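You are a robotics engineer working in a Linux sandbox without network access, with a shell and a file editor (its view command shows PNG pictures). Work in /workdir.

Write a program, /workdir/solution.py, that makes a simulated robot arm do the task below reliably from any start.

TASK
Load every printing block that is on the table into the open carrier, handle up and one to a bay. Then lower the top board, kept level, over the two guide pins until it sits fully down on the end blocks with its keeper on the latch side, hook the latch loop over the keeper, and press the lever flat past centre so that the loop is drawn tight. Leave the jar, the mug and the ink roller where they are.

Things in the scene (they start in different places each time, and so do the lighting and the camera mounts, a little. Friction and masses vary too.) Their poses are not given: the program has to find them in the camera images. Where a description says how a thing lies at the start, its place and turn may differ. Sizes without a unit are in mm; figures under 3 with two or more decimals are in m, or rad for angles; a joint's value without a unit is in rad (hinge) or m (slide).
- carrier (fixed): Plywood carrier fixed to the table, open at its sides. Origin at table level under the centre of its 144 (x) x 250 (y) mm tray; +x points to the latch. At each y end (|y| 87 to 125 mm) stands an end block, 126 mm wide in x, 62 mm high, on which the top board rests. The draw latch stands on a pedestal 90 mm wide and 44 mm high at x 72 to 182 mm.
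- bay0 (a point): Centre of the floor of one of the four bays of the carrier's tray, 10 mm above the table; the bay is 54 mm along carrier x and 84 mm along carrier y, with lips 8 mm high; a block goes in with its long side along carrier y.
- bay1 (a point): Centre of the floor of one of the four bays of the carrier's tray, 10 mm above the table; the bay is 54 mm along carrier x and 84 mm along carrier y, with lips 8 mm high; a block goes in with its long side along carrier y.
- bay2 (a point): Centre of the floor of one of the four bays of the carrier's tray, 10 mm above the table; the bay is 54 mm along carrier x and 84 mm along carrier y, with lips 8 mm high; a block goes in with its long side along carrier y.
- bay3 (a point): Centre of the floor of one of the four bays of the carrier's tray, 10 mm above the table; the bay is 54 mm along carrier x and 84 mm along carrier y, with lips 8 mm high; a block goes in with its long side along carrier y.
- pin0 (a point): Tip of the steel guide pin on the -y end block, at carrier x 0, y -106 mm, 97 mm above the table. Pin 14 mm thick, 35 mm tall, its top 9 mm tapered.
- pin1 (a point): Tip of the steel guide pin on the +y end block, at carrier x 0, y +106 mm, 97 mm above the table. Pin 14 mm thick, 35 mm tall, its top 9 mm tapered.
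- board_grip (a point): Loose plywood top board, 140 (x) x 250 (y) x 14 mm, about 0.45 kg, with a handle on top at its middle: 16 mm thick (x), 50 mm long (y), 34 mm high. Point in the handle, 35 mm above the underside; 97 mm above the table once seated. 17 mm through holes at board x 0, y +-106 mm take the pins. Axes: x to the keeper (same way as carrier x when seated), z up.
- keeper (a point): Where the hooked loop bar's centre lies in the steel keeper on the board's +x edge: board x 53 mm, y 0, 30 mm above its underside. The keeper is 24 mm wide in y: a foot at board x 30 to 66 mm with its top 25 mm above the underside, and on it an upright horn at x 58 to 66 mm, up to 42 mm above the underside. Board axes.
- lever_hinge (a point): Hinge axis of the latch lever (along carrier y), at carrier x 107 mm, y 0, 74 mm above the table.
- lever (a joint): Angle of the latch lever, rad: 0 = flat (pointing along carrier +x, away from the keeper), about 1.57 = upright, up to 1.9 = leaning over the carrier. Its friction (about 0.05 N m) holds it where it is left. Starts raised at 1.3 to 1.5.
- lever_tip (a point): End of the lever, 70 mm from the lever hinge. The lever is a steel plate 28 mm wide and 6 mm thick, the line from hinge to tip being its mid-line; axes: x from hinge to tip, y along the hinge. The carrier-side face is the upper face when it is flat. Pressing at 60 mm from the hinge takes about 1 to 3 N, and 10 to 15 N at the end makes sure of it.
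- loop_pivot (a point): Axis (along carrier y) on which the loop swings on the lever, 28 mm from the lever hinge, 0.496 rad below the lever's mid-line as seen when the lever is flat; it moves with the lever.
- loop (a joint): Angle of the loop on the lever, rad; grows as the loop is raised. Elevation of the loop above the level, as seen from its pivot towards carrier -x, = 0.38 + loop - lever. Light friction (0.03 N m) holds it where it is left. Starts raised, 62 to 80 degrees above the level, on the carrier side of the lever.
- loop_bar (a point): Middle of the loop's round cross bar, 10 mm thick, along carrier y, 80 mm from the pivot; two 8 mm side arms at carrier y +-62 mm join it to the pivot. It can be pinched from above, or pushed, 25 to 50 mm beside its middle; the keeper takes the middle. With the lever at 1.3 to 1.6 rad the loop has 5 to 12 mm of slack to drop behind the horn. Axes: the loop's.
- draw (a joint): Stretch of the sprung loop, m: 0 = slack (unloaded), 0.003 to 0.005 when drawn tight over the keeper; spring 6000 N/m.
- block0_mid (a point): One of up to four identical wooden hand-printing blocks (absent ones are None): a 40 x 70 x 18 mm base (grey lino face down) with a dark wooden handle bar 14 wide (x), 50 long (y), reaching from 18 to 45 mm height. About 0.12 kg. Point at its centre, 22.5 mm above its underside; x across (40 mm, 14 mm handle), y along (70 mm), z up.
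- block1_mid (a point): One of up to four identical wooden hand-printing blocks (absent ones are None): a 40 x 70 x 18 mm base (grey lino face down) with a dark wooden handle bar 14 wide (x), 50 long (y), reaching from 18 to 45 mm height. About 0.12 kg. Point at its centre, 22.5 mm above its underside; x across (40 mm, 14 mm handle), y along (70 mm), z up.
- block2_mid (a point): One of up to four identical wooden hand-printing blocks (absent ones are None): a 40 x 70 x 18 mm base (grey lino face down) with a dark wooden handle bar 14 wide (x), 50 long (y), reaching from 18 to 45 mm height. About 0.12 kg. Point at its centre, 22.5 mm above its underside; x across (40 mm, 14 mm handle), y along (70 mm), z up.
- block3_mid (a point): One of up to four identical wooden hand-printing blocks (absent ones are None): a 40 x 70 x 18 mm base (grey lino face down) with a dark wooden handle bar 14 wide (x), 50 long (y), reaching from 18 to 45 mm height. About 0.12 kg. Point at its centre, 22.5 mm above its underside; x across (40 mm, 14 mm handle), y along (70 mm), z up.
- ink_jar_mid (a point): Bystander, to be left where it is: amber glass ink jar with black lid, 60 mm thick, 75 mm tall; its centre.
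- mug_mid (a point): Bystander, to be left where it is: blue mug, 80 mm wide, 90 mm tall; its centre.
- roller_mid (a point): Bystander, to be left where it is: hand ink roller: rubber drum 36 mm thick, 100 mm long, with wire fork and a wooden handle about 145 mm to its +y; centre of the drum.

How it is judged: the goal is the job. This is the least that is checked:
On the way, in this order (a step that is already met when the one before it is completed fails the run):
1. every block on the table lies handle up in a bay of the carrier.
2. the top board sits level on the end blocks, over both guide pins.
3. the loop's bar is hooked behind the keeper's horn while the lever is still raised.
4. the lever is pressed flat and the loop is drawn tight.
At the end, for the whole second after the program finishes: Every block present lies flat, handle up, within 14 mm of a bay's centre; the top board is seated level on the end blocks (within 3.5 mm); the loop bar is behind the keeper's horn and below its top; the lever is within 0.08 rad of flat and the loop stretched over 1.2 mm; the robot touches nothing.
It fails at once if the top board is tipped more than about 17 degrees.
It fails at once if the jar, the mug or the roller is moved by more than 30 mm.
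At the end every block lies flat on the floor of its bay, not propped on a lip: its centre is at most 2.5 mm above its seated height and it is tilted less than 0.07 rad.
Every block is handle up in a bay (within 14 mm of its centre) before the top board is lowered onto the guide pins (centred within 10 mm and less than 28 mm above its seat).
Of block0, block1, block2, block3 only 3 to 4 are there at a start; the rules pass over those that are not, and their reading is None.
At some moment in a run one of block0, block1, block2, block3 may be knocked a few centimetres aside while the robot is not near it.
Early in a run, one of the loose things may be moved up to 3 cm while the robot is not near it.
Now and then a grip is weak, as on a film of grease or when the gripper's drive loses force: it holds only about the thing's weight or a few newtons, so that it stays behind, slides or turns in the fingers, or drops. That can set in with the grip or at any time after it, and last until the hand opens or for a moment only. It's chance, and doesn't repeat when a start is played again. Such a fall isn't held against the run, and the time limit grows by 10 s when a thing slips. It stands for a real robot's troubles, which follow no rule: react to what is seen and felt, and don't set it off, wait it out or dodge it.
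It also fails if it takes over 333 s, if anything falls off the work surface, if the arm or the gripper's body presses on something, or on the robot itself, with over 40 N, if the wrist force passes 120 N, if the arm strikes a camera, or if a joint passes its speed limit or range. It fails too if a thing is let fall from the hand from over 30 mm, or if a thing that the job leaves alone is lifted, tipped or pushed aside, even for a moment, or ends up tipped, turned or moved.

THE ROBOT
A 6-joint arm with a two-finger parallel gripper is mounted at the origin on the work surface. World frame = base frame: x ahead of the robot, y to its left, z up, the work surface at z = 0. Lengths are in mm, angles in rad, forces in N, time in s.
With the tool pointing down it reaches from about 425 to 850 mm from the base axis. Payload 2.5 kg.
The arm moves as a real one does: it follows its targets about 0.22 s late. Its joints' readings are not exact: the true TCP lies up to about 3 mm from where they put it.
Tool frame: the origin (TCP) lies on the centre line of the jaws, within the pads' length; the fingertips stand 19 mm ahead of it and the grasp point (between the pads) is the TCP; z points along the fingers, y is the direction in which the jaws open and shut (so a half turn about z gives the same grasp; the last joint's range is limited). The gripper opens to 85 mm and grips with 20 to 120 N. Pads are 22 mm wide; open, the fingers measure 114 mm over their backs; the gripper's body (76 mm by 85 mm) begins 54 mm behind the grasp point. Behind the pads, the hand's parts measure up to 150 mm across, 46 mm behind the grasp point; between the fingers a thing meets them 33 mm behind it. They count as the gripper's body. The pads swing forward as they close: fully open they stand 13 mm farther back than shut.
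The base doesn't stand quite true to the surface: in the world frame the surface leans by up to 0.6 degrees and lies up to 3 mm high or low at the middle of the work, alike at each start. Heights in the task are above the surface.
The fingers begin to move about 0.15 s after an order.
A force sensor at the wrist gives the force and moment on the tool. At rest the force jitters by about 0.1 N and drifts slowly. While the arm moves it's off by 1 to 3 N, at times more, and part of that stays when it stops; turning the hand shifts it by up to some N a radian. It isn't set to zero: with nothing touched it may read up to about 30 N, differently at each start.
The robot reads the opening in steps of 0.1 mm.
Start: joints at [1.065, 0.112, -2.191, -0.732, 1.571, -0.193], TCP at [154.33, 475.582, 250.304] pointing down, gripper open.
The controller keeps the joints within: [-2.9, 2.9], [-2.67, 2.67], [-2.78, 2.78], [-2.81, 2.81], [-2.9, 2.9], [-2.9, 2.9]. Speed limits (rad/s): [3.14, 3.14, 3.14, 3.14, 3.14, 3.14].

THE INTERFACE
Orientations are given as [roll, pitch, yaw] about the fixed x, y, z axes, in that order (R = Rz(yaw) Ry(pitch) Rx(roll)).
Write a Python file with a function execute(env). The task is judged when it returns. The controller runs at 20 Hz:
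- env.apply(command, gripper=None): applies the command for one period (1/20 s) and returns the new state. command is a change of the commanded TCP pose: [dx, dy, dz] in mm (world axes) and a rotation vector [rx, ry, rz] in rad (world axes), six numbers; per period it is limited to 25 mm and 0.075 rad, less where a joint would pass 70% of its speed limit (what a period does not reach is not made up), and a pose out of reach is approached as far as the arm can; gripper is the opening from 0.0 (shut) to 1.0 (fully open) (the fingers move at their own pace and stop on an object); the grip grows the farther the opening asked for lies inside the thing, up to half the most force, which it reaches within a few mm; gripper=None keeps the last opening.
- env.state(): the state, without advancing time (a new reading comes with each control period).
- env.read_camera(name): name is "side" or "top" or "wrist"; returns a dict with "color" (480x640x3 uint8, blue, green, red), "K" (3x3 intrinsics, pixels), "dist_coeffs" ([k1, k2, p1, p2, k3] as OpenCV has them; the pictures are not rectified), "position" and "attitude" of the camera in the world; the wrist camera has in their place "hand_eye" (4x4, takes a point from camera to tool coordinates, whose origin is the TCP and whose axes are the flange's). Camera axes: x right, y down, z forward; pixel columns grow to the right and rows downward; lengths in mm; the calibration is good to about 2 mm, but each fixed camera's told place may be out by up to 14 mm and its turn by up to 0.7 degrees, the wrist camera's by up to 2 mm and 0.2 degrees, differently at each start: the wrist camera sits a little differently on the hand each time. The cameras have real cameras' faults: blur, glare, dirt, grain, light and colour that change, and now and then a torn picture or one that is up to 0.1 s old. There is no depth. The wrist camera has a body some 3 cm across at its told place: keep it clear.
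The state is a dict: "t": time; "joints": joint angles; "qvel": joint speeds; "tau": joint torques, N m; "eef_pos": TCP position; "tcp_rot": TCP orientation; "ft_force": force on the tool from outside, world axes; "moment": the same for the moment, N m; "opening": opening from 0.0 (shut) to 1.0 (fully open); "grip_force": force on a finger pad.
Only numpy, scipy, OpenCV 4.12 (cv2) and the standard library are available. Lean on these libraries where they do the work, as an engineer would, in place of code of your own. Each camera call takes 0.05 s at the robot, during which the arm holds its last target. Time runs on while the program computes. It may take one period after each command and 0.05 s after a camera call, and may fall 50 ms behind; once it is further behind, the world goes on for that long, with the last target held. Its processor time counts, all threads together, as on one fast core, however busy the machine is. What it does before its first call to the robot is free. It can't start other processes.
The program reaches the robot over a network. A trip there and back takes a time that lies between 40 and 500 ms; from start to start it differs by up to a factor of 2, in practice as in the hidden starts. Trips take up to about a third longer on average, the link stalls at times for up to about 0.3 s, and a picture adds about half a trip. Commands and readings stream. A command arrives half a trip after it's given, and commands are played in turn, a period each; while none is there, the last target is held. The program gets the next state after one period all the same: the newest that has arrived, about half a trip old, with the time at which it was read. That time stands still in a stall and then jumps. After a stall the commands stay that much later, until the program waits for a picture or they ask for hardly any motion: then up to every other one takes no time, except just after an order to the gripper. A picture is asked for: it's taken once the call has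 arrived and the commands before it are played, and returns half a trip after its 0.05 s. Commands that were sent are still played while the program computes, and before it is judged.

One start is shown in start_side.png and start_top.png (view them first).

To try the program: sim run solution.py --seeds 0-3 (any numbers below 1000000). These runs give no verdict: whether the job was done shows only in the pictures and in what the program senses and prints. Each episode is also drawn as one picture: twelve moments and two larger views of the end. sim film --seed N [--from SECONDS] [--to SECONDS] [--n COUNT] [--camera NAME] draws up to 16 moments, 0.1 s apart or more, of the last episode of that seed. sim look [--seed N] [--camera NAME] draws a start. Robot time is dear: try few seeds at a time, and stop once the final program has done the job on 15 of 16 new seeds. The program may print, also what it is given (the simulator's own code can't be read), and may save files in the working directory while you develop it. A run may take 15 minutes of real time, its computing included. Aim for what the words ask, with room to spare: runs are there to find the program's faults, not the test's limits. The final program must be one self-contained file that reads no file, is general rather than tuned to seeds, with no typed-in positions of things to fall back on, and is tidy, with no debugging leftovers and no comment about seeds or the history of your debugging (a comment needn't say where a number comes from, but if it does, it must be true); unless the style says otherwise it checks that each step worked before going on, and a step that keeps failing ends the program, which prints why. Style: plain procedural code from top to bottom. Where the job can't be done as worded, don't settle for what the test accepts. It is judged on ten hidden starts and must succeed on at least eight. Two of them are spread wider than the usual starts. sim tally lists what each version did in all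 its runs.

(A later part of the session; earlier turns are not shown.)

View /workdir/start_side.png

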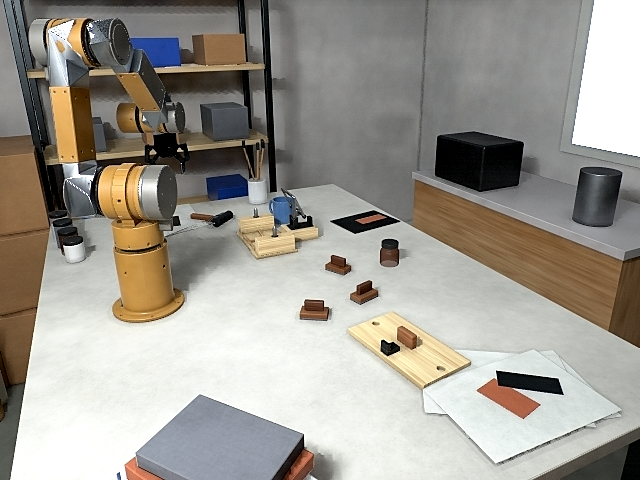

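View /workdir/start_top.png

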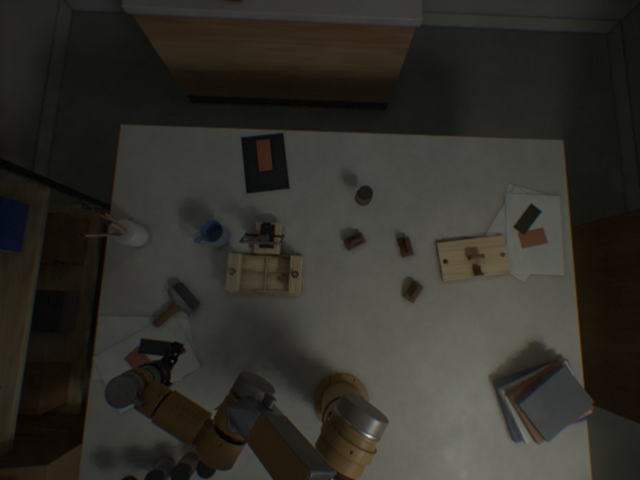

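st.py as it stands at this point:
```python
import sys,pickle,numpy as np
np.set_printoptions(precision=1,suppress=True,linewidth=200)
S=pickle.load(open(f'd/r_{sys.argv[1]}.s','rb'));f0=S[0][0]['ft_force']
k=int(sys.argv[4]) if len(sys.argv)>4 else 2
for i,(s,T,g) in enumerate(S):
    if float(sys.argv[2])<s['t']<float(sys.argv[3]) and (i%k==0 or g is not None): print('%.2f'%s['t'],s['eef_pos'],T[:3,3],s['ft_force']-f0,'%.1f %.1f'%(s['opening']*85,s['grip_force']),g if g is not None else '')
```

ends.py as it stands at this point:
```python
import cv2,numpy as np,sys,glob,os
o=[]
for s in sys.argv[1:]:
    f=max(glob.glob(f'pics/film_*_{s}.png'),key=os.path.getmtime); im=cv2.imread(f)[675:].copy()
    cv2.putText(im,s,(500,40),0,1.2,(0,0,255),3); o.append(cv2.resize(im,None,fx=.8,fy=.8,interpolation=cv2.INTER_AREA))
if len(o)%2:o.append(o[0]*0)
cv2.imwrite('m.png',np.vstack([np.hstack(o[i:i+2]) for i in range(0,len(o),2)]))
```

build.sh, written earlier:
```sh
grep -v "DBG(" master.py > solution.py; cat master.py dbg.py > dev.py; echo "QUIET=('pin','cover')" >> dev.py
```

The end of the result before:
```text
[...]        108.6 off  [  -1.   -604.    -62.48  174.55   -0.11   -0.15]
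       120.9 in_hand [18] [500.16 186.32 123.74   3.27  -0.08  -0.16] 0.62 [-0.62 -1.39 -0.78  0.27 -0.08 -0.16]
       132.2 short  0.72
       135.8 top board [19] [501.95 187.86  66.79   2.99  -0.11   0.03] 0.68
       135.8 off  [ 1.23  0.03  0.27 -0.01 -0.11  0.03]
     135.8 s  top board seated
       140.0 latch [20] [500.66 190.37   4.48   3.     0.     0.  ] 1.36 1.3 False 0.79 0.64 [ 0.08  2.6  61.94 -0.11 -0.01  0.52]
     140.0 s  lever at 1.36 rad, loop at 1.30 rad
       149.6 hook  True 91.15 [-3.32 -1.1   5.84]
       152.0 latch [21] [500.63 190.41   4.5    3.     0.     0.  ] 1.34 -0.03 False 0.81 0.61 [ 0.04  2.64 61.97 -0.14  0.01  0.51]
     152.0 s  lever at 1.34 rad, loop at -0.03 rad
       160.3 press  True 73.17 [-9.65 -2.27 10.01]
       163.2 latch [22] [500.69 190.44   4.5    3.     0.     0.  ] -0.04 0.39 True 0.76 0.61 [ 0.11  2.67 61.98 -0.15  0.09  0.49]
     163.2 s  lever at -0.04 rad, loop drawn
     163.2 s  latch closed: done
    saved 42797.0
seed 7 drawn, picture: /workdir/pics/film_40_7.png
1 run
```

```bash
cd /workdir && python3 st.py 42797 20.5 27 12 | cut -c1-120;  python3 st.py 42797 86 93 12 | cut -c1-120; sim run dev.py --seeds 7 > o6.txt 2>&1; grep -v "in_hand" o6.txt | cut -c1-150
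```

```text
20.60 [646.1 -99.5  56.9] [646.1 -99.5  47.3] [ 0.3 -0.4  0.1] 32.0 0.0 
21.21 [646.2 -99.6  47.6] [646.1 -99.5  47.3] [-0.4 -0.1  0.4] 32.0 0.0 
21.40 [646.1 -99.5  47.4] [646.1 -99.5  47.3] [-0.4 -0.2  0.2] 32.0 0.0 0.0
21.80 [646.1 -99.5  47.3] [646.1 -99.5  47.3] [-0.3 -0.2  0.2] 25.0 0.0 
22.41 [646.2 -99.5  47.4] [646.1 -99.5  60.9] [ 0.2 -0.3  0.4] 13.6 16.2 
22.99 [646.4 -99.7  82.1] [646.1 -99.5 151.3] [-0.5 -0.8 -1.7] 13.6 16.0 
23.59 [643.  -98.8 153.2] [553.9 -54.1 153.1] [ 1.4 -0.5  0.3] 13.6 16.0 
24.20 [528.1 -41.7 153.1] [502.7  -2.2 152. ] [-0.1 -0.2  0.1] 13.6 15.9 
24.79 [507.3  26.9 153.6] [520.5 161.9 152. ] [-0.3 -1.4 -1. ] 13.6 15.9 
25.38 [524.1 187.4 153. ] [528.3 234.3 152. ] [ 1.1 -0.1 -1.7] 13.6 15.9 
25.99 [528.3 233.5 152. ] [528.3 234.3 152. ] [-0.5  0.  -1.5] 13.6 15.9 
86.58 [ 427.2 -105.6   59.8] [ 426.8 -104.4   48.8] [-0.5 -0.9 -0.3] 32.0 0.0 
87.17 [ 427.  -104.5   49.1] [ 426.8 -104.4   48.8] [-0.2 -0.4 -0.2] 32.0 0.0 
87.49 [ 426.9 -104.4   48.9] [ 426.8 -104.4   48.8] [-0.3 -0.6 -0. ] 32.0 0.0 0.0
87.79 [ 426.9 -104.4   48.8] [ 426.8 -104.4   48.8] [-0.1 -0.6 -0.1] 32.0 0.0 
88.38 [ 427.1 -104.5   49. ] [ 426.8 -104.4   52.9] [-0.1 -0.7  1.1] 12.4 63.1 
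88.99 [ 426.8 -104.4   71.9] [ 426.8 -104.4  146.3] [-1.  -0.9 -1.9] 12.4 62.8 
89.60 [ 426.3 -102.7  151.6] [436.8 -51.3 154.4] [-0.8 -0.5 -0.8] 12.4 62.8 
90.17 [442.1 -25.3 154.5] [463.1  88.2 152.7] [-0.2 -0.2 -2. ] 12.4 62.7 
90.78 [467.  110.  152.4] [473.1 141.3 152. ] [-0.4  0.  -0.7] 12.4 62.7 
91.40 [473.  140.8 152. ] [473.1 141.3 152. ] [-0.2  0.  -1.4] 12.2 64.1 
92.55 [473.  141.3 150.9] [472.6 141.3 108.9] [-0.1 -0.6 -1.7] 12.2 64.1 
seed 7: ran (250.17 s, 16.87 s of it while the program computed)
  peaks (forces smoothed over 0.04 s; joint_speed as a share of its limit): {'wrist_N': 33.8, 'joint_speed': 0.35}
  printed:
       6.5 carrier [1] [500.73 187.32   3.65   3.05  -0.04  -0.07] 0.67
       8.6 carrier [2] [500.73 187.74   3.76   2.99  -0.07  -0.12] 0.61
       14.6 touch  True 0.74
       18.9 found [3] [646.11 -99.51   1.13  19.11  -0.03  -0.  ] 1.35
       18.9 grasp  [646.08 -99.52  47.13 109.11   0.   180.  ] 32.0 14 0
    FORCED DROP 24.3333 [  -0.39 -143.11  147.49]
      26.3 s  a block did not reach its bay
       35.6 found [7] [ 668.35 -205.68    1.58   96.05   -0.04    0.01] 1.08
       35.6 found [7] [ 572.57 -229.17    1.63   11.18   -0.07   -0.06] 1.35
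       35.6 grasp  [ 572.51 -229.13   47.63  101.18    0.    180.  ] 32.0 14 0
       50.2 set  -1.07 [-1.02  0.03  6.85]
       54.5 bay [9] [527.87 235.54  14.08   3.5   -0.01  -0.08] 1.41 [-0.4   1.32 -0.43  0.51 -0.01 -0.08] 1.0 0.0
      54.5 s  block set in the bay at (30, 45)
       59.0 found [10] [ 666.11 -203.4    -0.4    96.96    0.14    0.03] 1.35
       59.0 found [10] [ 684.42 -201.24    4.04  103.02    0.03   -0.  ] 0.74
       59.0 grasp  [ 666.12 -203.28   45.6     6.96    0.    180.  ] 32.0 14 0
       71.7 set  -2.97 [-2.6  -1.52  8.77]
       75.1 bay [12] [468.13 230.92  14.07   2.86  -0.06   0.05] 1.4 [-0.3  -0.18 -0.43 -0.12 -0.06  0.05] 1.0 0.0
      75.1 s  block set in the bay at (-30, 45)
       78.2 found [13] [ 421.14 -107.51    3.04  123.53    0.11    0.02] 1.6
       78.2 found [13] [531.06 -18.38  43.34  65.54  -0.03 110.22] 1.8
       81.1 found [14] [ 426.83 -104.42    2.2   123.73   -0.12    0.04] 1.48
       81.1 found [14] [444.42 -92.59   4.38 123.81  -0.02   0.02] 0.79
       81.1 grasp  [ 426.91 -104.48   48.2    33.73    0.    180.  ] 32.0 14 0
       93.0 set  -1.43 [-1.99 -0.51  6.73]
       97.2 bay [16] [532.72 143.72  14.42   4.06  -0.13   0.01] 1.3 [-0.35 -0.63 -0.08  1.07 -0.13  0.01] 0.99 0.0
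      97.2 s  block set in the bay at (30, -45)
       100.9 found [17] [532.27 -18.04  37.05  62.31   1.2  111.19] 1.38
       104.4 found [18] [529.49 -13.61  29.31  66.1   -0.21 110.85] 1.64
       107.7 found [19] [539.1  -22.3    4.51 155.24  -0.03  -0.  ] 0.74
       107.7 found [19] [ 498.77 -412.97    3.9    83.14   -0.02    0.01] 0.72
       113.1 found [20] [529.54 -19.24  33.17  63.4   -3.26 110.09] 1.5
       120.4 found [22] [534.8  -16.12  37.55  65.94  -1.34 110.76] 1.43
     120.4 s  a block has fallen over
       120.4 grasp  [552.8  -23.97  43.73  66.44   0.   180.  ] 72 42 0
       150.3 found [24] [ 542.18 -146.51   40.1   -17.75   -0.06  110.43] 1.41
     150.3 s  a block has fallen over
       169.4 found [25] [ 536.55 -163.68    1.13  163.9     0.04   -0.03] 1.22
       169.4 grasp  [ 536.51 -163.69   47.13   73.9     0.    180.  ] 32.0 14 0
       182.2 set  -2.11 [-2.    0.24  8.  ]
       185.7 bay [27] [473.28 142.01  14.49   2.79  -0.11   0.03] 1.52 [ 0.2   0.77 -0.02 -0.19 -0.11  0.03] 1.0 0.0
     185.7 s  block set in the bay at (-30, -45)
     188.0 s  4 blocks loaded
       193.8 top board [29] [ 531.31 -415.53    4.02  177.56   -0.11   -0.15] 0.69
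       193.8 off  [  -0.9  -604.05  -62.49  174.57   -0.11   -0.15]
       217.7 short  0.67
       221.3 top board [31] [501.96 187.85  66.65   2.99  -0.1    0.02] 0.7
       221.3 off  [ 1.23  0.04  0.14  0.   -0.1   0.02]
     221.3 s  top board seated
       225.0 latch [32] [500.68 190.36   4.41   2.99   0.     0.  ] 1.36 1.3 False 0.78 0.64 [ 0.08  2.62 61.81 -0.11 -0.04  0.52]
     225.0 s  lever at 1.36 rad, loop at 1.30 rad
       234.8 hook  True 91.23 [-3.43 -1.21  5.29]
       237.2 latch [33] [500.59 190.37   4.44   2.99   0.     0.  ] 1.34 -0.03 False 0.81 0.61 [-0.01  2.63 61.88 -0.13  0.06  0.52]
     237.2 s  lever at 1.34 rad, loop at -0.03 rad
       245.7 press  True 73.22 [-9.7  -1.9  10.52]
       248.4 latch [34] [500.68 190.42   4.45   2.99   0.     0.  ] -0.04 0.39 True 0.75 0.61 [ 0.09  2.68 61.88 -0.14  0.05  0.5 ]
     248.4 s  lever at -0.04 rad, loop drawn
     248.4 s  latch closed: done
    saved 42797.0
seed 7 drawn, picture: /workdir/pics/film_41_7.png
1 run
```

```bash
cd /workdir && sh build.sh && awk 'length>120{print FILENAME": "FNR": "length}' solution.py; grep -n -i -E "dbg|seed|debug|open\(" solution.py; md5sum solution.py; sim run solution.py --seeds 200-203 > f1.txt 2>&1; grep -v "block set" f1.txt; sim tally | tail -1
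```

```text
5ec2c53326322ea5b36eab929556f882  solution.py
seed 200: ran (169.16 s, 6.73 s of it while the program computed)
  peaks (forces smoothed over 0.04 s; joint_speed as a share of its limit): {'wrist_N': 32.18, 'joint_speed': 0.34}
  printed:
     106.4 s  3 blocks loaded
     139.7 s  top board seated
     143.7 s  lever at 1.46 rad, loop at 1.23 rad
     155.9 s  lever at 1.38 rad, loop at -0.05 rad
     167.5 s  lever at -0.04 rad, loop drawn
     167.5 s  latch closed: done
seed 201: ran (181.83 s, 10.25 s of it while the program computed)
  peaks (forces smoothed over 0.04 s; joint_speed as a share of its limit): {'wrist_N': 36.83, 'joint_speed': 0.48}
  printed:
      81.9 s  a block did not reach its bay
     120.3 s  3 blocks loaded
     153.0 s  top board seated
     156.8 s  lever at 1.44 rad, loop at 1.17 rad
     168.8 s  lever at 1.42 rad, loop at -0.03 rad
     180.2 s  lever at -0.04 rad, loop drawn
     180.2 s  latch closed: done
seed 202: ran (154.76 s, 5.81 s of it while the program computed)
  peaks (forces smoothed over 0.04 s; joint_speed as a share of its limit): {'wrist_N': 34.55, 'joint_speed': 0.32}
  printed:
      94.9 s  3 blocks loaded
     127.1 s  top board seated
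     130.9 s  lever at 1.38 rad, loop at 1.27 rad
     142.4 s  lever at 1.38 rad, loop at -0.03 rad
     153.2 s  lever at -0.04 rad, loop drawn
     153.2 s  latch closed: done
seed 203: ran (188.96 s, 11.53 s of it while the program computed)
  peaks (forces smoothed over 0.04 s; joint_speed as a share of its limit): {'wrist_N': 36.64, 'joint_speed': 0.46}
  printed:
      27.3 s  a block did not reach its bay
     127.1 s  4 blocks loaded
     159.7 s  top board seated
     163.7 s  lever at 1.40 rad, loop at 1.30 rad
     176.1 s  lever at 1.38 rad, loop at -0.03 rad
     187.3 s  lever at -0.04 rad, loop drawn
     187.3 s  latch closed: done
seed 200 drawn, picture: /workdir/pics/film_45_200.png
seed 201 drawn, picture: /workdir/pics/film_45_201.png
seed 202 drawn, picture: /workdir/pics/film_45_202.png
seed 203 drawn, picture: /workdir/pics/film_45_203.png
4 run
version 16, solution.py as it stands: 4 runs, on seeds 200-203; peak wrist force 37 N, highest fall 0 mm, largest shift of a thing to be left alone 0 mm
```

```bash
cd /workdir && sim run solution.py --seeds 204-207 > f2.txt 2>&1; grep -v "block set" f2.txt; sim tally | tail -1; python3 ends.py 200 201 202 203 204 205 206 207
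```

View /workdir/m.png

```text
seed 204: ran (186.83 s, 8.57 s of it while the program computed)
  peaks (forces smoothed over 0.04 s; joint_speed as a share of its limit): {'wrist_N': 36.6, 'joint_speed': 0.52}
  printed:
     125.5 s  4 blocks loaded
     157.8 s  top board seated
     161.6 s  lever at 1.38 rad, loop at 1.29 rad
     173.8 s  lever at 1.32 rad, loop at -0.03 rad
     185.2 s  lever at -0.04 rad, loop drawn
     185.2 s  latch closed: done
seed 205: ran (166.87 s, 9.28 s of it while the program computed)
  peaks (forces smoothed over 0.04 s; joint_speed as a share of its limit): {'wrist_N': 56.56, 'joint_speed': 0.32}
  printed:
     105.3 s  3 blocks loaded
     138.4 s  top board seated
     142.2 s  lever at 1.44 rad, loop at 1.21 rad
     154.0 s  lever at 1.38 rad, loop at -0.06 rad
     165.3 s  lever at -0.04 rad, loop drawn
     165.3 s  latch closed: done
seed 206: ran (158.97 s, 5.24 s of it while the program computed)
  peaks (forces smoothed over 0.04 s; joint_speed as a share of its limit): {'wrist_N': 39.08, 'joint_speed': 0.34}
  printed:
      98.2 s  3 blocks loaded
     130.6 s  top board seated
     134.4 s  lever at 1.48 rad, loop at 1.14 rad
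     146.1 s  lever at 1.44 rad, loop at -0.06 rad
     157.4 s  lever at -0.04 rad, loop drawn
     157.4 s  latch closed: done
seed 207: ran (176.61 s, 5.47 s of it while the program computed)
  peaks (forces smoothed over 0.04 s; joint_speed as a share of its limit): {'wrist_N': 36.1, 'joint_speed': 0.44}
  printed:
     114.9 s  3 blocks loaded
     147.8 s  top board seated
     151.7 s  lever at 1.48 rad, loop at 1.15 rad
     163.6 s  lever at 1.40 rad, loop at -0.03 rad
     175.0 s  lever at -0.04 rad, loop drawn
     175.0 s  latch closed: done
seed 204 drawn, picture: /workdir/pics/film_49_204.png
seed 205 drawn, picture: /workdir/pics/film_49_205.png
seed 206 drawn, picture: /workdir/pics/film_49_206.png
seed 207 drawn, picture: /workdir/pics/film_49_207.png
4 run
version 16, solution.py as it stands: 8 runs, on seeds 200-207; peak wrist force 57 N, highest fall 1 mm, largest shift of a thing to be left alone 0 mm
```

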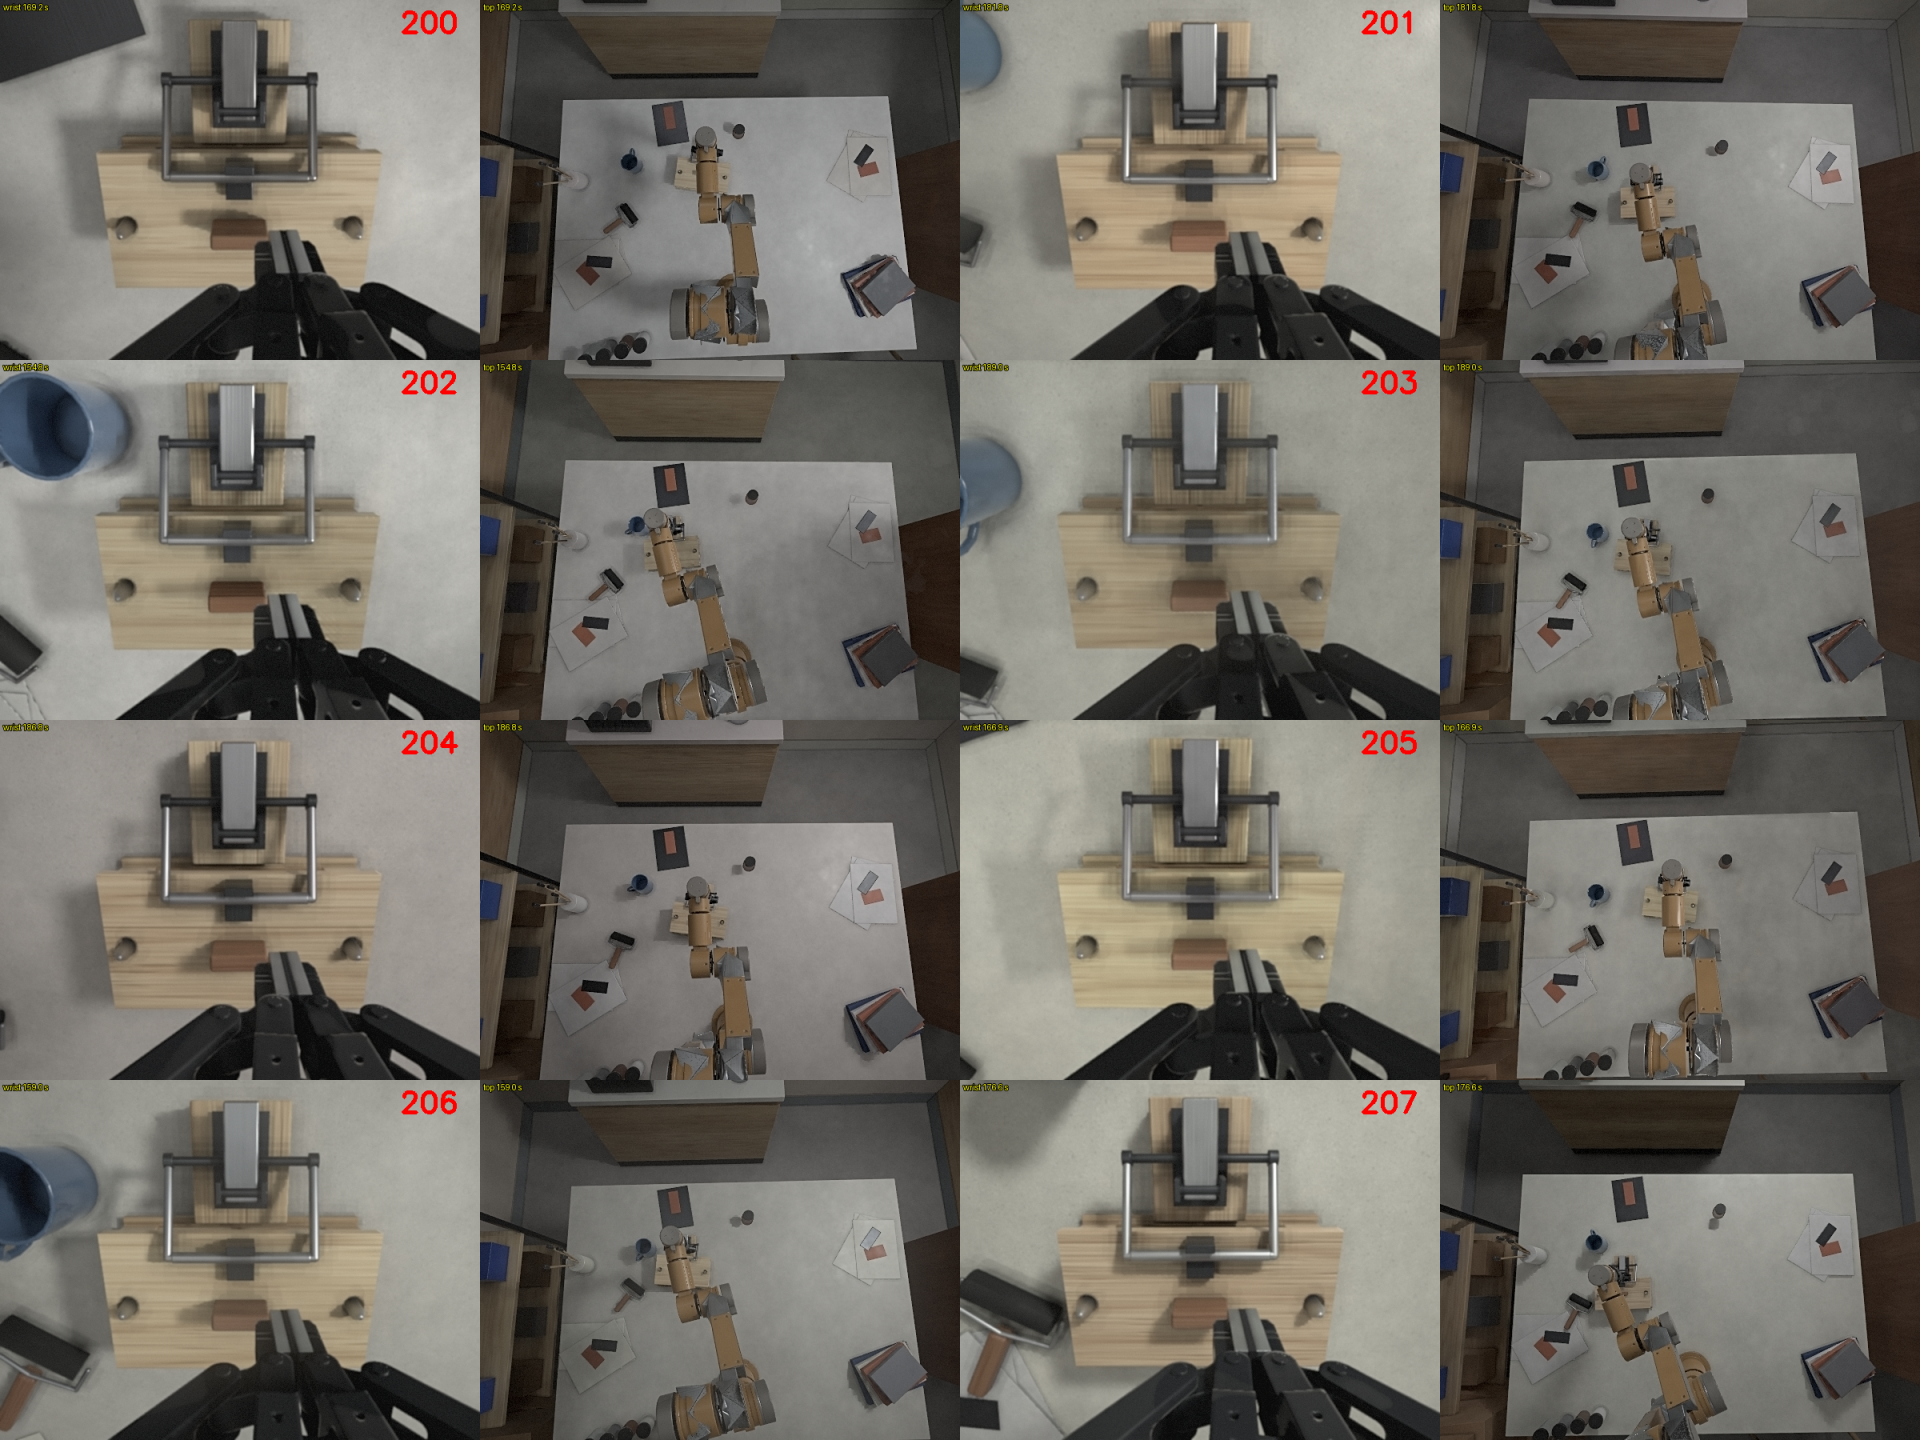

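```bash
cd /workdir && sim run solution.py --seeds 208-211 > f3.txt 2>&1; grep -v "block set" f3.txt; sim tally | tail -1
```

```text
seed 208: ran (178.2 s, 5.84 s of it while the program computed)
  peaks (forces smoothed over 0.04 s; joint_speed as a share of its limit): {'wrist_N': 36.48, 'joint_speed': 0.36}
  printed:
     116.1 s  4 blocks loaded
     149.7 s  top board seated
     153.6 s  lever at 1.46 rad, loop at 1.15 rad
     165.2 s  lever at 1.44 rad, loop at -0.05 rad
     176.6 s  lever at -0.04 rad, loop drawn
     176.6 s  latch closed: done
seed 209: ran (191.36 s, 10.92 s of it while the program computed)
  peaks (forces smoothed over 0.04 s; joint_speed as a share of its limit): {'wrist_N': 44.32, 'joint_speed': 0.31}
  printed:
      52.1 s  a block did not reach its bay
     128.4 s  4 blocks loaded
     162.3 s  top board seated
     166.3 s  lever at 1.38 rad, loop at 1.33 rad
     178.5 s  lever at 1.34 rad, loop at -0.05 rad
     189.7 s  lever at -0.04 rad, loop drawn
     189.7 s  latch closed: done
seed 210: ran (165.37 s, 6.03 s of it while the program computed)
  peaks (forces smoothed over 0.04 s; joint_speed as a share of its limit): {'wrist_N': 33.79, 'joint_speed': 0.34}
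  printed:
     103.0 s  3 blocks loaded
     136.8 s  top board seated
     140.7 s  lever at 1.38 rad, loop at 1.33 rad
     152.7 s  lever at 1.34 rad, loop at -0.05 rad
     163.7 s  lever at -0.04 rad, loop drawn
     163.7 s  latch closed: done
seed 211: ran (191.35 s, 9.17 s of it while the program computed)
  peaks (forces smoothed over 0.04 s; joint_speed as a share of its limit): {'wrist_N': 42.9, 'joint_speed': 0.38}
  printed:
     127.9 s  4 blocks loaded
     161.7 s  top board seated
     165.9 s  lever at 1.50 rad, loop at 1.08 rad
     177.9 s  lever at 1.44 rad, loop at -0.05 rad
     189.7 s  lever at -0.04 rad, loop drawn
     189.7 s  latch closed: done
seed 208 drawn, picture: /workdir/pics/film_53_208.png
seed 209 drawn, picture: /workdir/pics/film_53_209.png
seed 210 drawn, picture: /workdir/pics/film_53_210.png
seed 211 drawn, picture: /workdir/pics/film_53_211.png
4 run
version 16, solution.py as it stands: 12 runs, on seeds 200-211; peak wrist force 57 N, highest fall 2 mm, largest shift of a thing to be left alone 0 mm
```

```bash
cd /workdir && sim run solution.py --seeds 212-215 > f4.txt 2>&1; grep -v "block set" f4.txt; sim tally | tail -1; python3 ends.py 208 209 210 211 212 213 214 215
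```

View /workdir/m.png

```text
seed 212: ran (162.13 s, 6.71 s of it while the program computed)
  peaks (forces smoothed over 0.04 s; joint_speed as a share of its limit): {'wrist_N': 31.25, 'joint_speed': 0.34}
  printed:
     101.4 s  4 blocks loaded
     134.0 s  top board seated
     137.8 s  lever at 1.38 rad, loop at 1.27 rad
     149.6 s  lever at 1.36 rad, loop at -0.03 rad
     160.6 s  lever at -0.04 rad, loop drawn
     160.6 s  latch closed: done
seed 213: ran (170.95 s, 5.78 s of it while the program computed)
  peaks (forces smoothed over 0.04 s; joint_speed as a share of its limit): {'wrist_N': 34.32, 'joint_speed': 0.34}
  printed:
     109.2 s  3 blocks loaded
     142.7 s  top board seated
     146.6 s  lever at 1.38 rad, loop at 1.27 rad
     158.1 s  lever at 1.32 rad, loop at -0.00 rad
     169.3 s  lever at 0.02 rad, loop drawn
     169.3 s  latch closed: done
seed 214: ran (198.38 s, 22.58 s of it while the program computed)
  peaks (forces smoothed over 0.04 s; joint_speed as a share of its limit): {'wrist_N': 29.22, 'joint_speed': 0.36}
  printed:
      47.9 s  a block did not reach its bay
     138.4 s  3 blocks loaded
     170.8 s  top board seated
     174.7 s  lever at 1.40 rad, loop at 1.27 rad
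     186.0 s  lever at 1.38 rad, loop at 0.09 rad
     196.8 s  lever at -0.02 rad, loop drawn
     196.8 s  latch closed: done
seed 215: ran (162.89 s, 4.16 s of it while the program computed)
  peaks (forces smoothed over 0.04 s; joint_speed as a share of its limit): {'wrist_N': 45.82, 'joint_speed': 0.31}
  printed:
     101.5 s  3 blocks loaded
     134.6 s  top board seated
     138.4 s  lever at 1.50 rad, loop at 1.11 rad
     150.1 s  lever at 1.44 rad, loop at -0.05 rad
     161.3 s  lever at -0.04 rad, loop drawn
     161.3 s  latch closed: done
seed 212 drawn, picture: /workdir/pics/film_57_212.png
seed 213 drawn, picture: /workdir/pics/film_57_213.png
seed 214 drawn, picture: /workdir/pics/film_57_214.png
seed 215 drawn, picture: /workdir/pics/film_57_215.png
4 run
version 16, solution.py as it stands: 16 runs, on seeds 200-215; peak wrist force 57 N, highest fall 2 mm, largest shift of a thing to be left alone 0 mm
```

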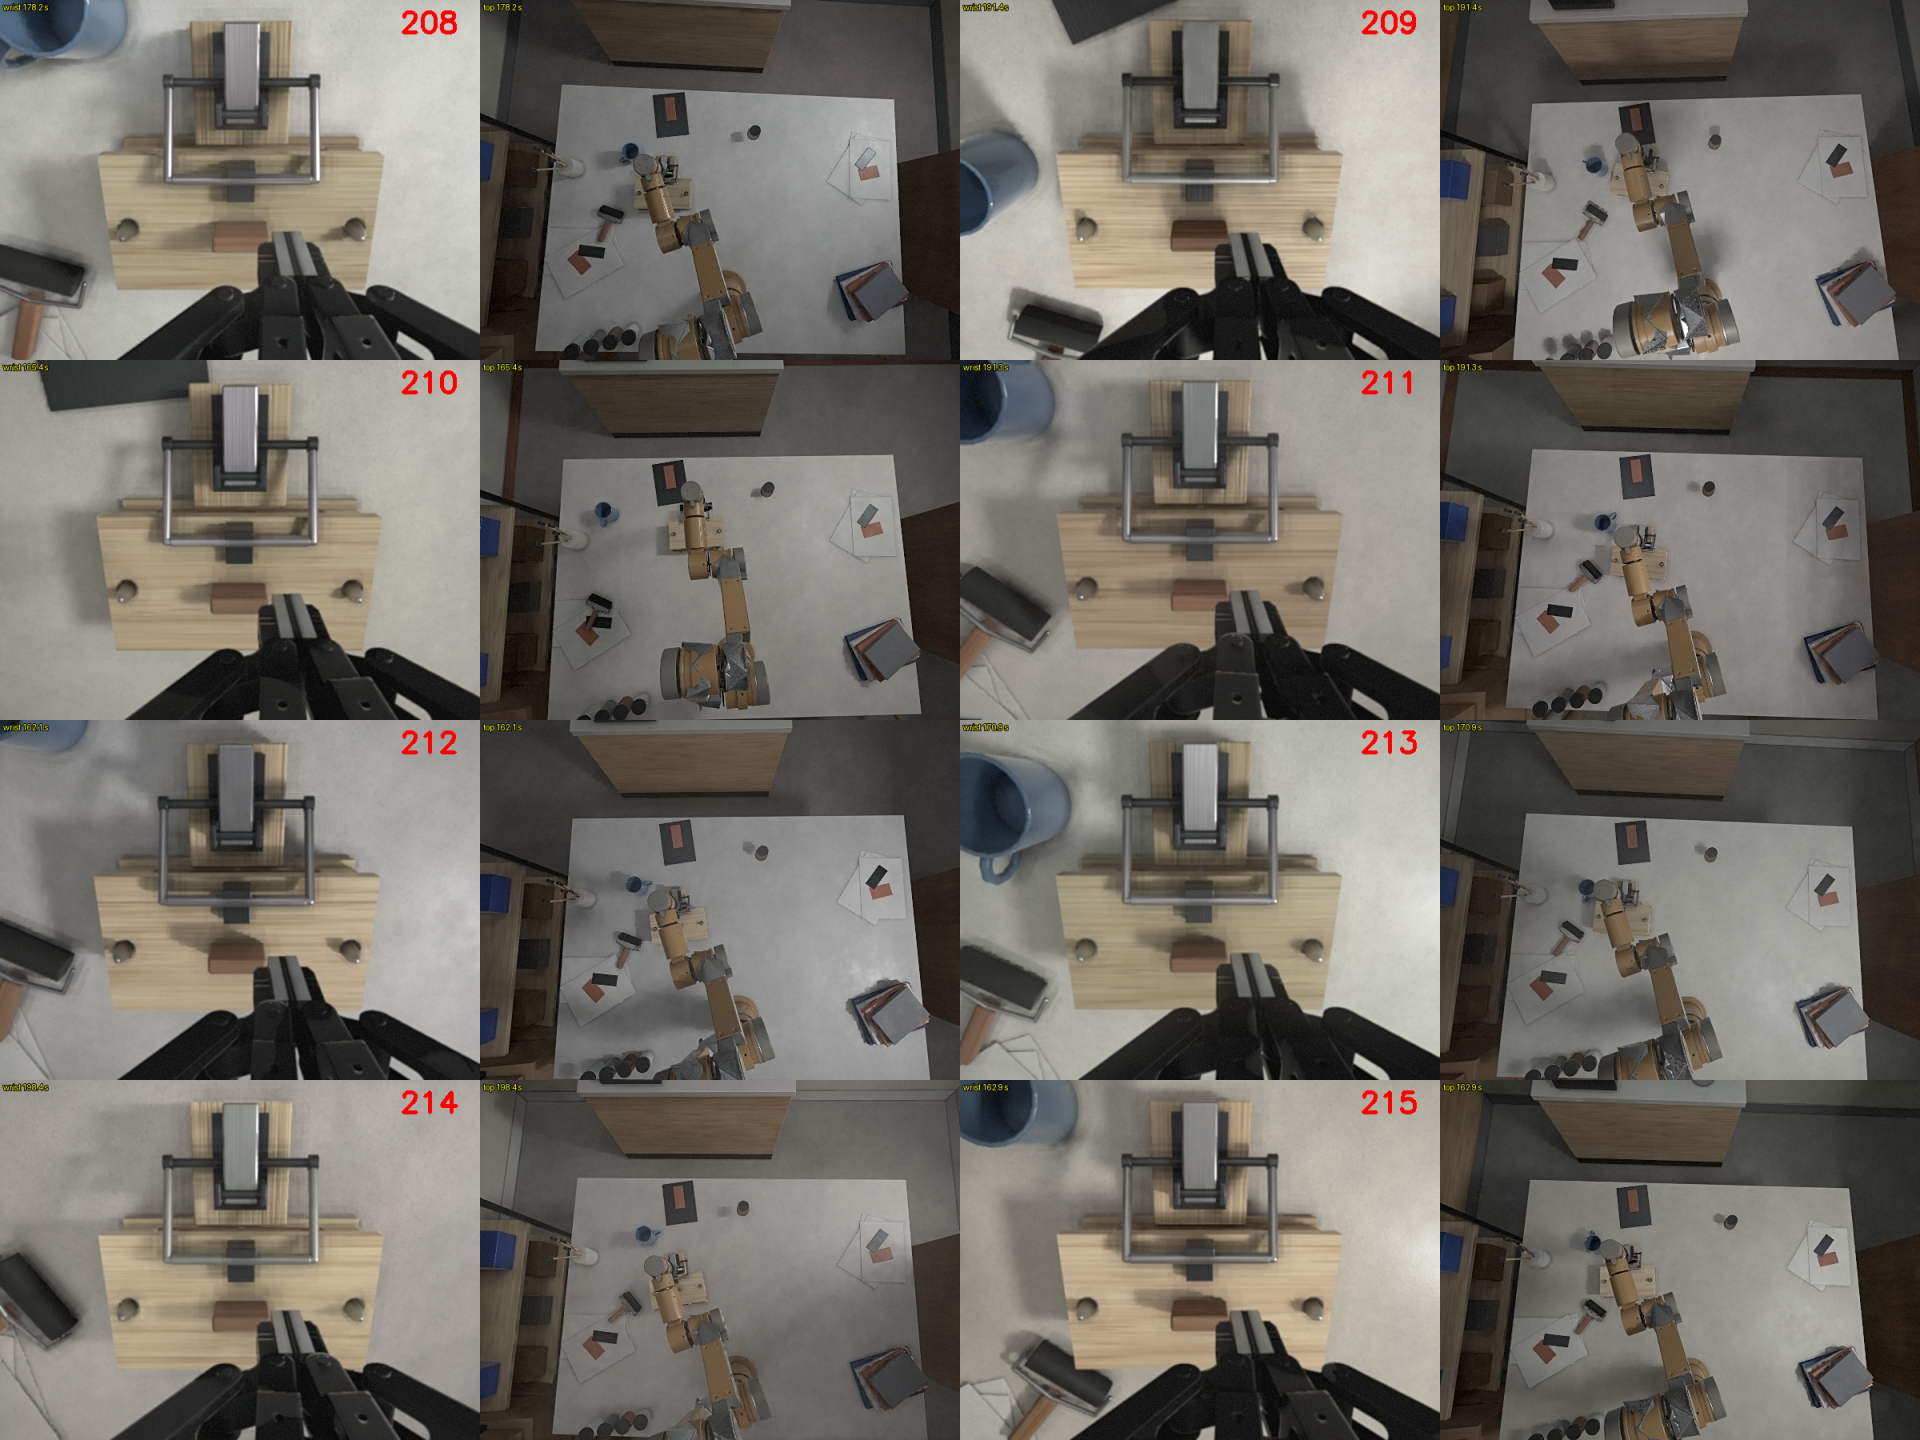

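```bash
cd /workdir && cat > chk.py <<'E'
import re,subprocess,cv2,numpy as np
txt=''.join(open(f'f{i}.txt').read() for i in (1,2,3,4))
o=[]
for s,t,n in re.findall(r'seed (\d+): ran.*?([\d.]+) s  (\d) blocks loaded',txt,re.S):
    t=float(t)
    p=subprocess.run(f'sim film --seed {s} --from {t-0.2} --to {t} --n 1 --camera wrist',shell=True,capture_output=True,text=True).stdout
    a=cv2.imread(re.search(r'/\S+png',p).group())
    p=subprocess.run(f'sim look --seed {s} --camera top',shell=True,capture_output=True,text=True).stdout
    b=cv2.imread(re.search(r'/\S+png',p).group())
    if not o: print(a.shape,b.shape)
    m=a.max(2)>0; a=a[:np.where(m.any(1))[0].max()+1,:np.where(m.any(0))[0].max()+1]
    b=cv2.resize(b,(640,480))[140:365,180:480]
    im=np.hstack([cv2.resize(cv2.convertScaleAbs(b,alpha=1.4),(360,270)),cv2.resize(a,(360,270))])
    cv2.putText(im,f'{s}: {n}',(5,260),0,.8,(0,0,255),2); o.append(im)
while len(o)%3:o.append(o[0]*0)
cv2.imwrite('m.png',np.vstack([np.hstack(o[i:i+3]) for i in range(0,len(o),3)]))
E
python3 chk.py
```

View /workdir/m.png

```text
(450, 1200, 3) (480, 640, 3)
```

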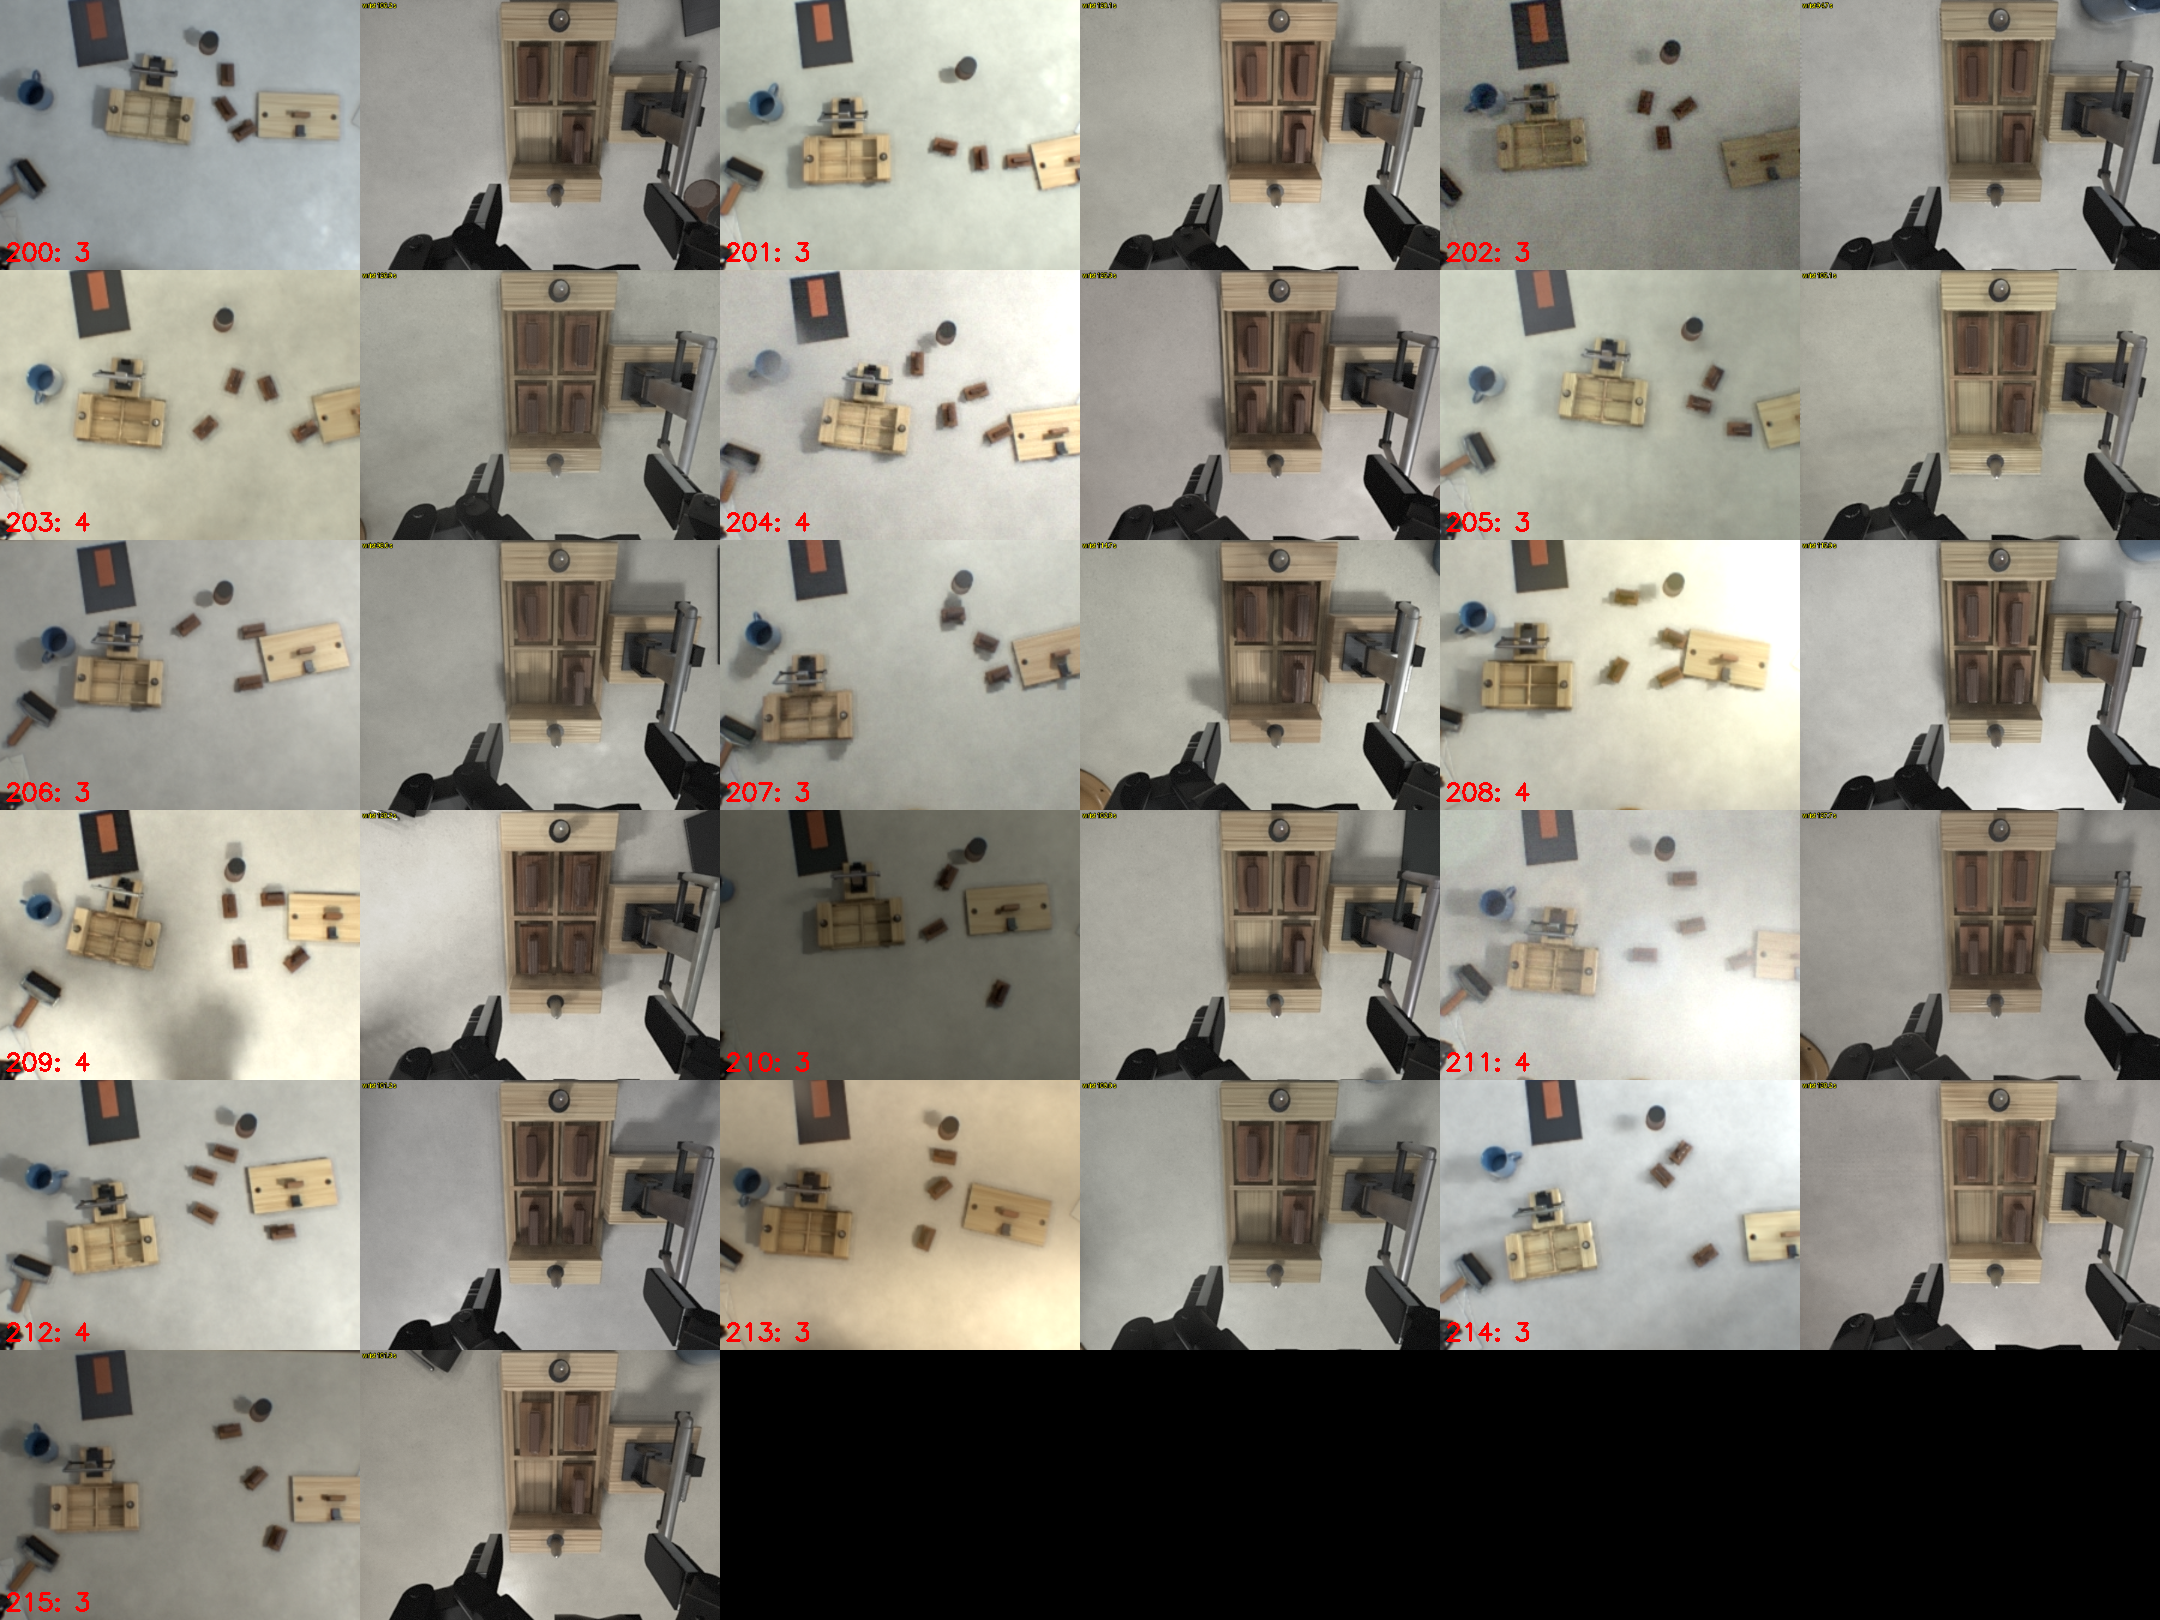

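```bash
cd /workdir && md5sum solution.py; wc -l solution.py; grep -n "^import\|^from" solution.py; sim tally | tail -7
```

```text
5ec2c53326322ea5b36eab929556f882  solution.py
1345 solution.py
7:import cv2
8:import numpy as np
9:from scipy.optimize import least_squares
10:from scipy.spatial.transform import Rotation
version 10, dev.py: 2 runs, on seeds 3,7; peak wrist force 28 N, highest fall 84 mm, largest shift of a thing to be left alone 0 mm
version 11, dev.py: 4 runs, on seeds 100-103; peak wrist force 47 N, highest fall 69 mm, largest shift of a thing to be left alone 0 mm
version 12, solution.py: 12 runs, on seeds 104-115; peak wrist force 40 N, highest fall 0 mm, largest shift of a thing to be left alone 0 mm
version 13, dev.py: 1 runs, on seeds 115; peak wrist force 25 N, highest fall 0 mm, largest shift of a thing to be left alone 0 mm
version 14, dev.py: 2 runs, on seeds 102,115; peak wrist force 50 N, highest fall 0 mm, largest shift of a thing to be left alone 0 mm
version 15, dev.py: 2 runs, on seeds 7; peak wrist force 35 N, highest fall 23 mm, largest shift of a thing to be left alone 0 mm
version 16, solution.py as it stands: 16 runs, on seeds 200-215; peak wrist force 57 N, highest fall 2 mm, largest shift of a thing to be left alone 0 mm
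```

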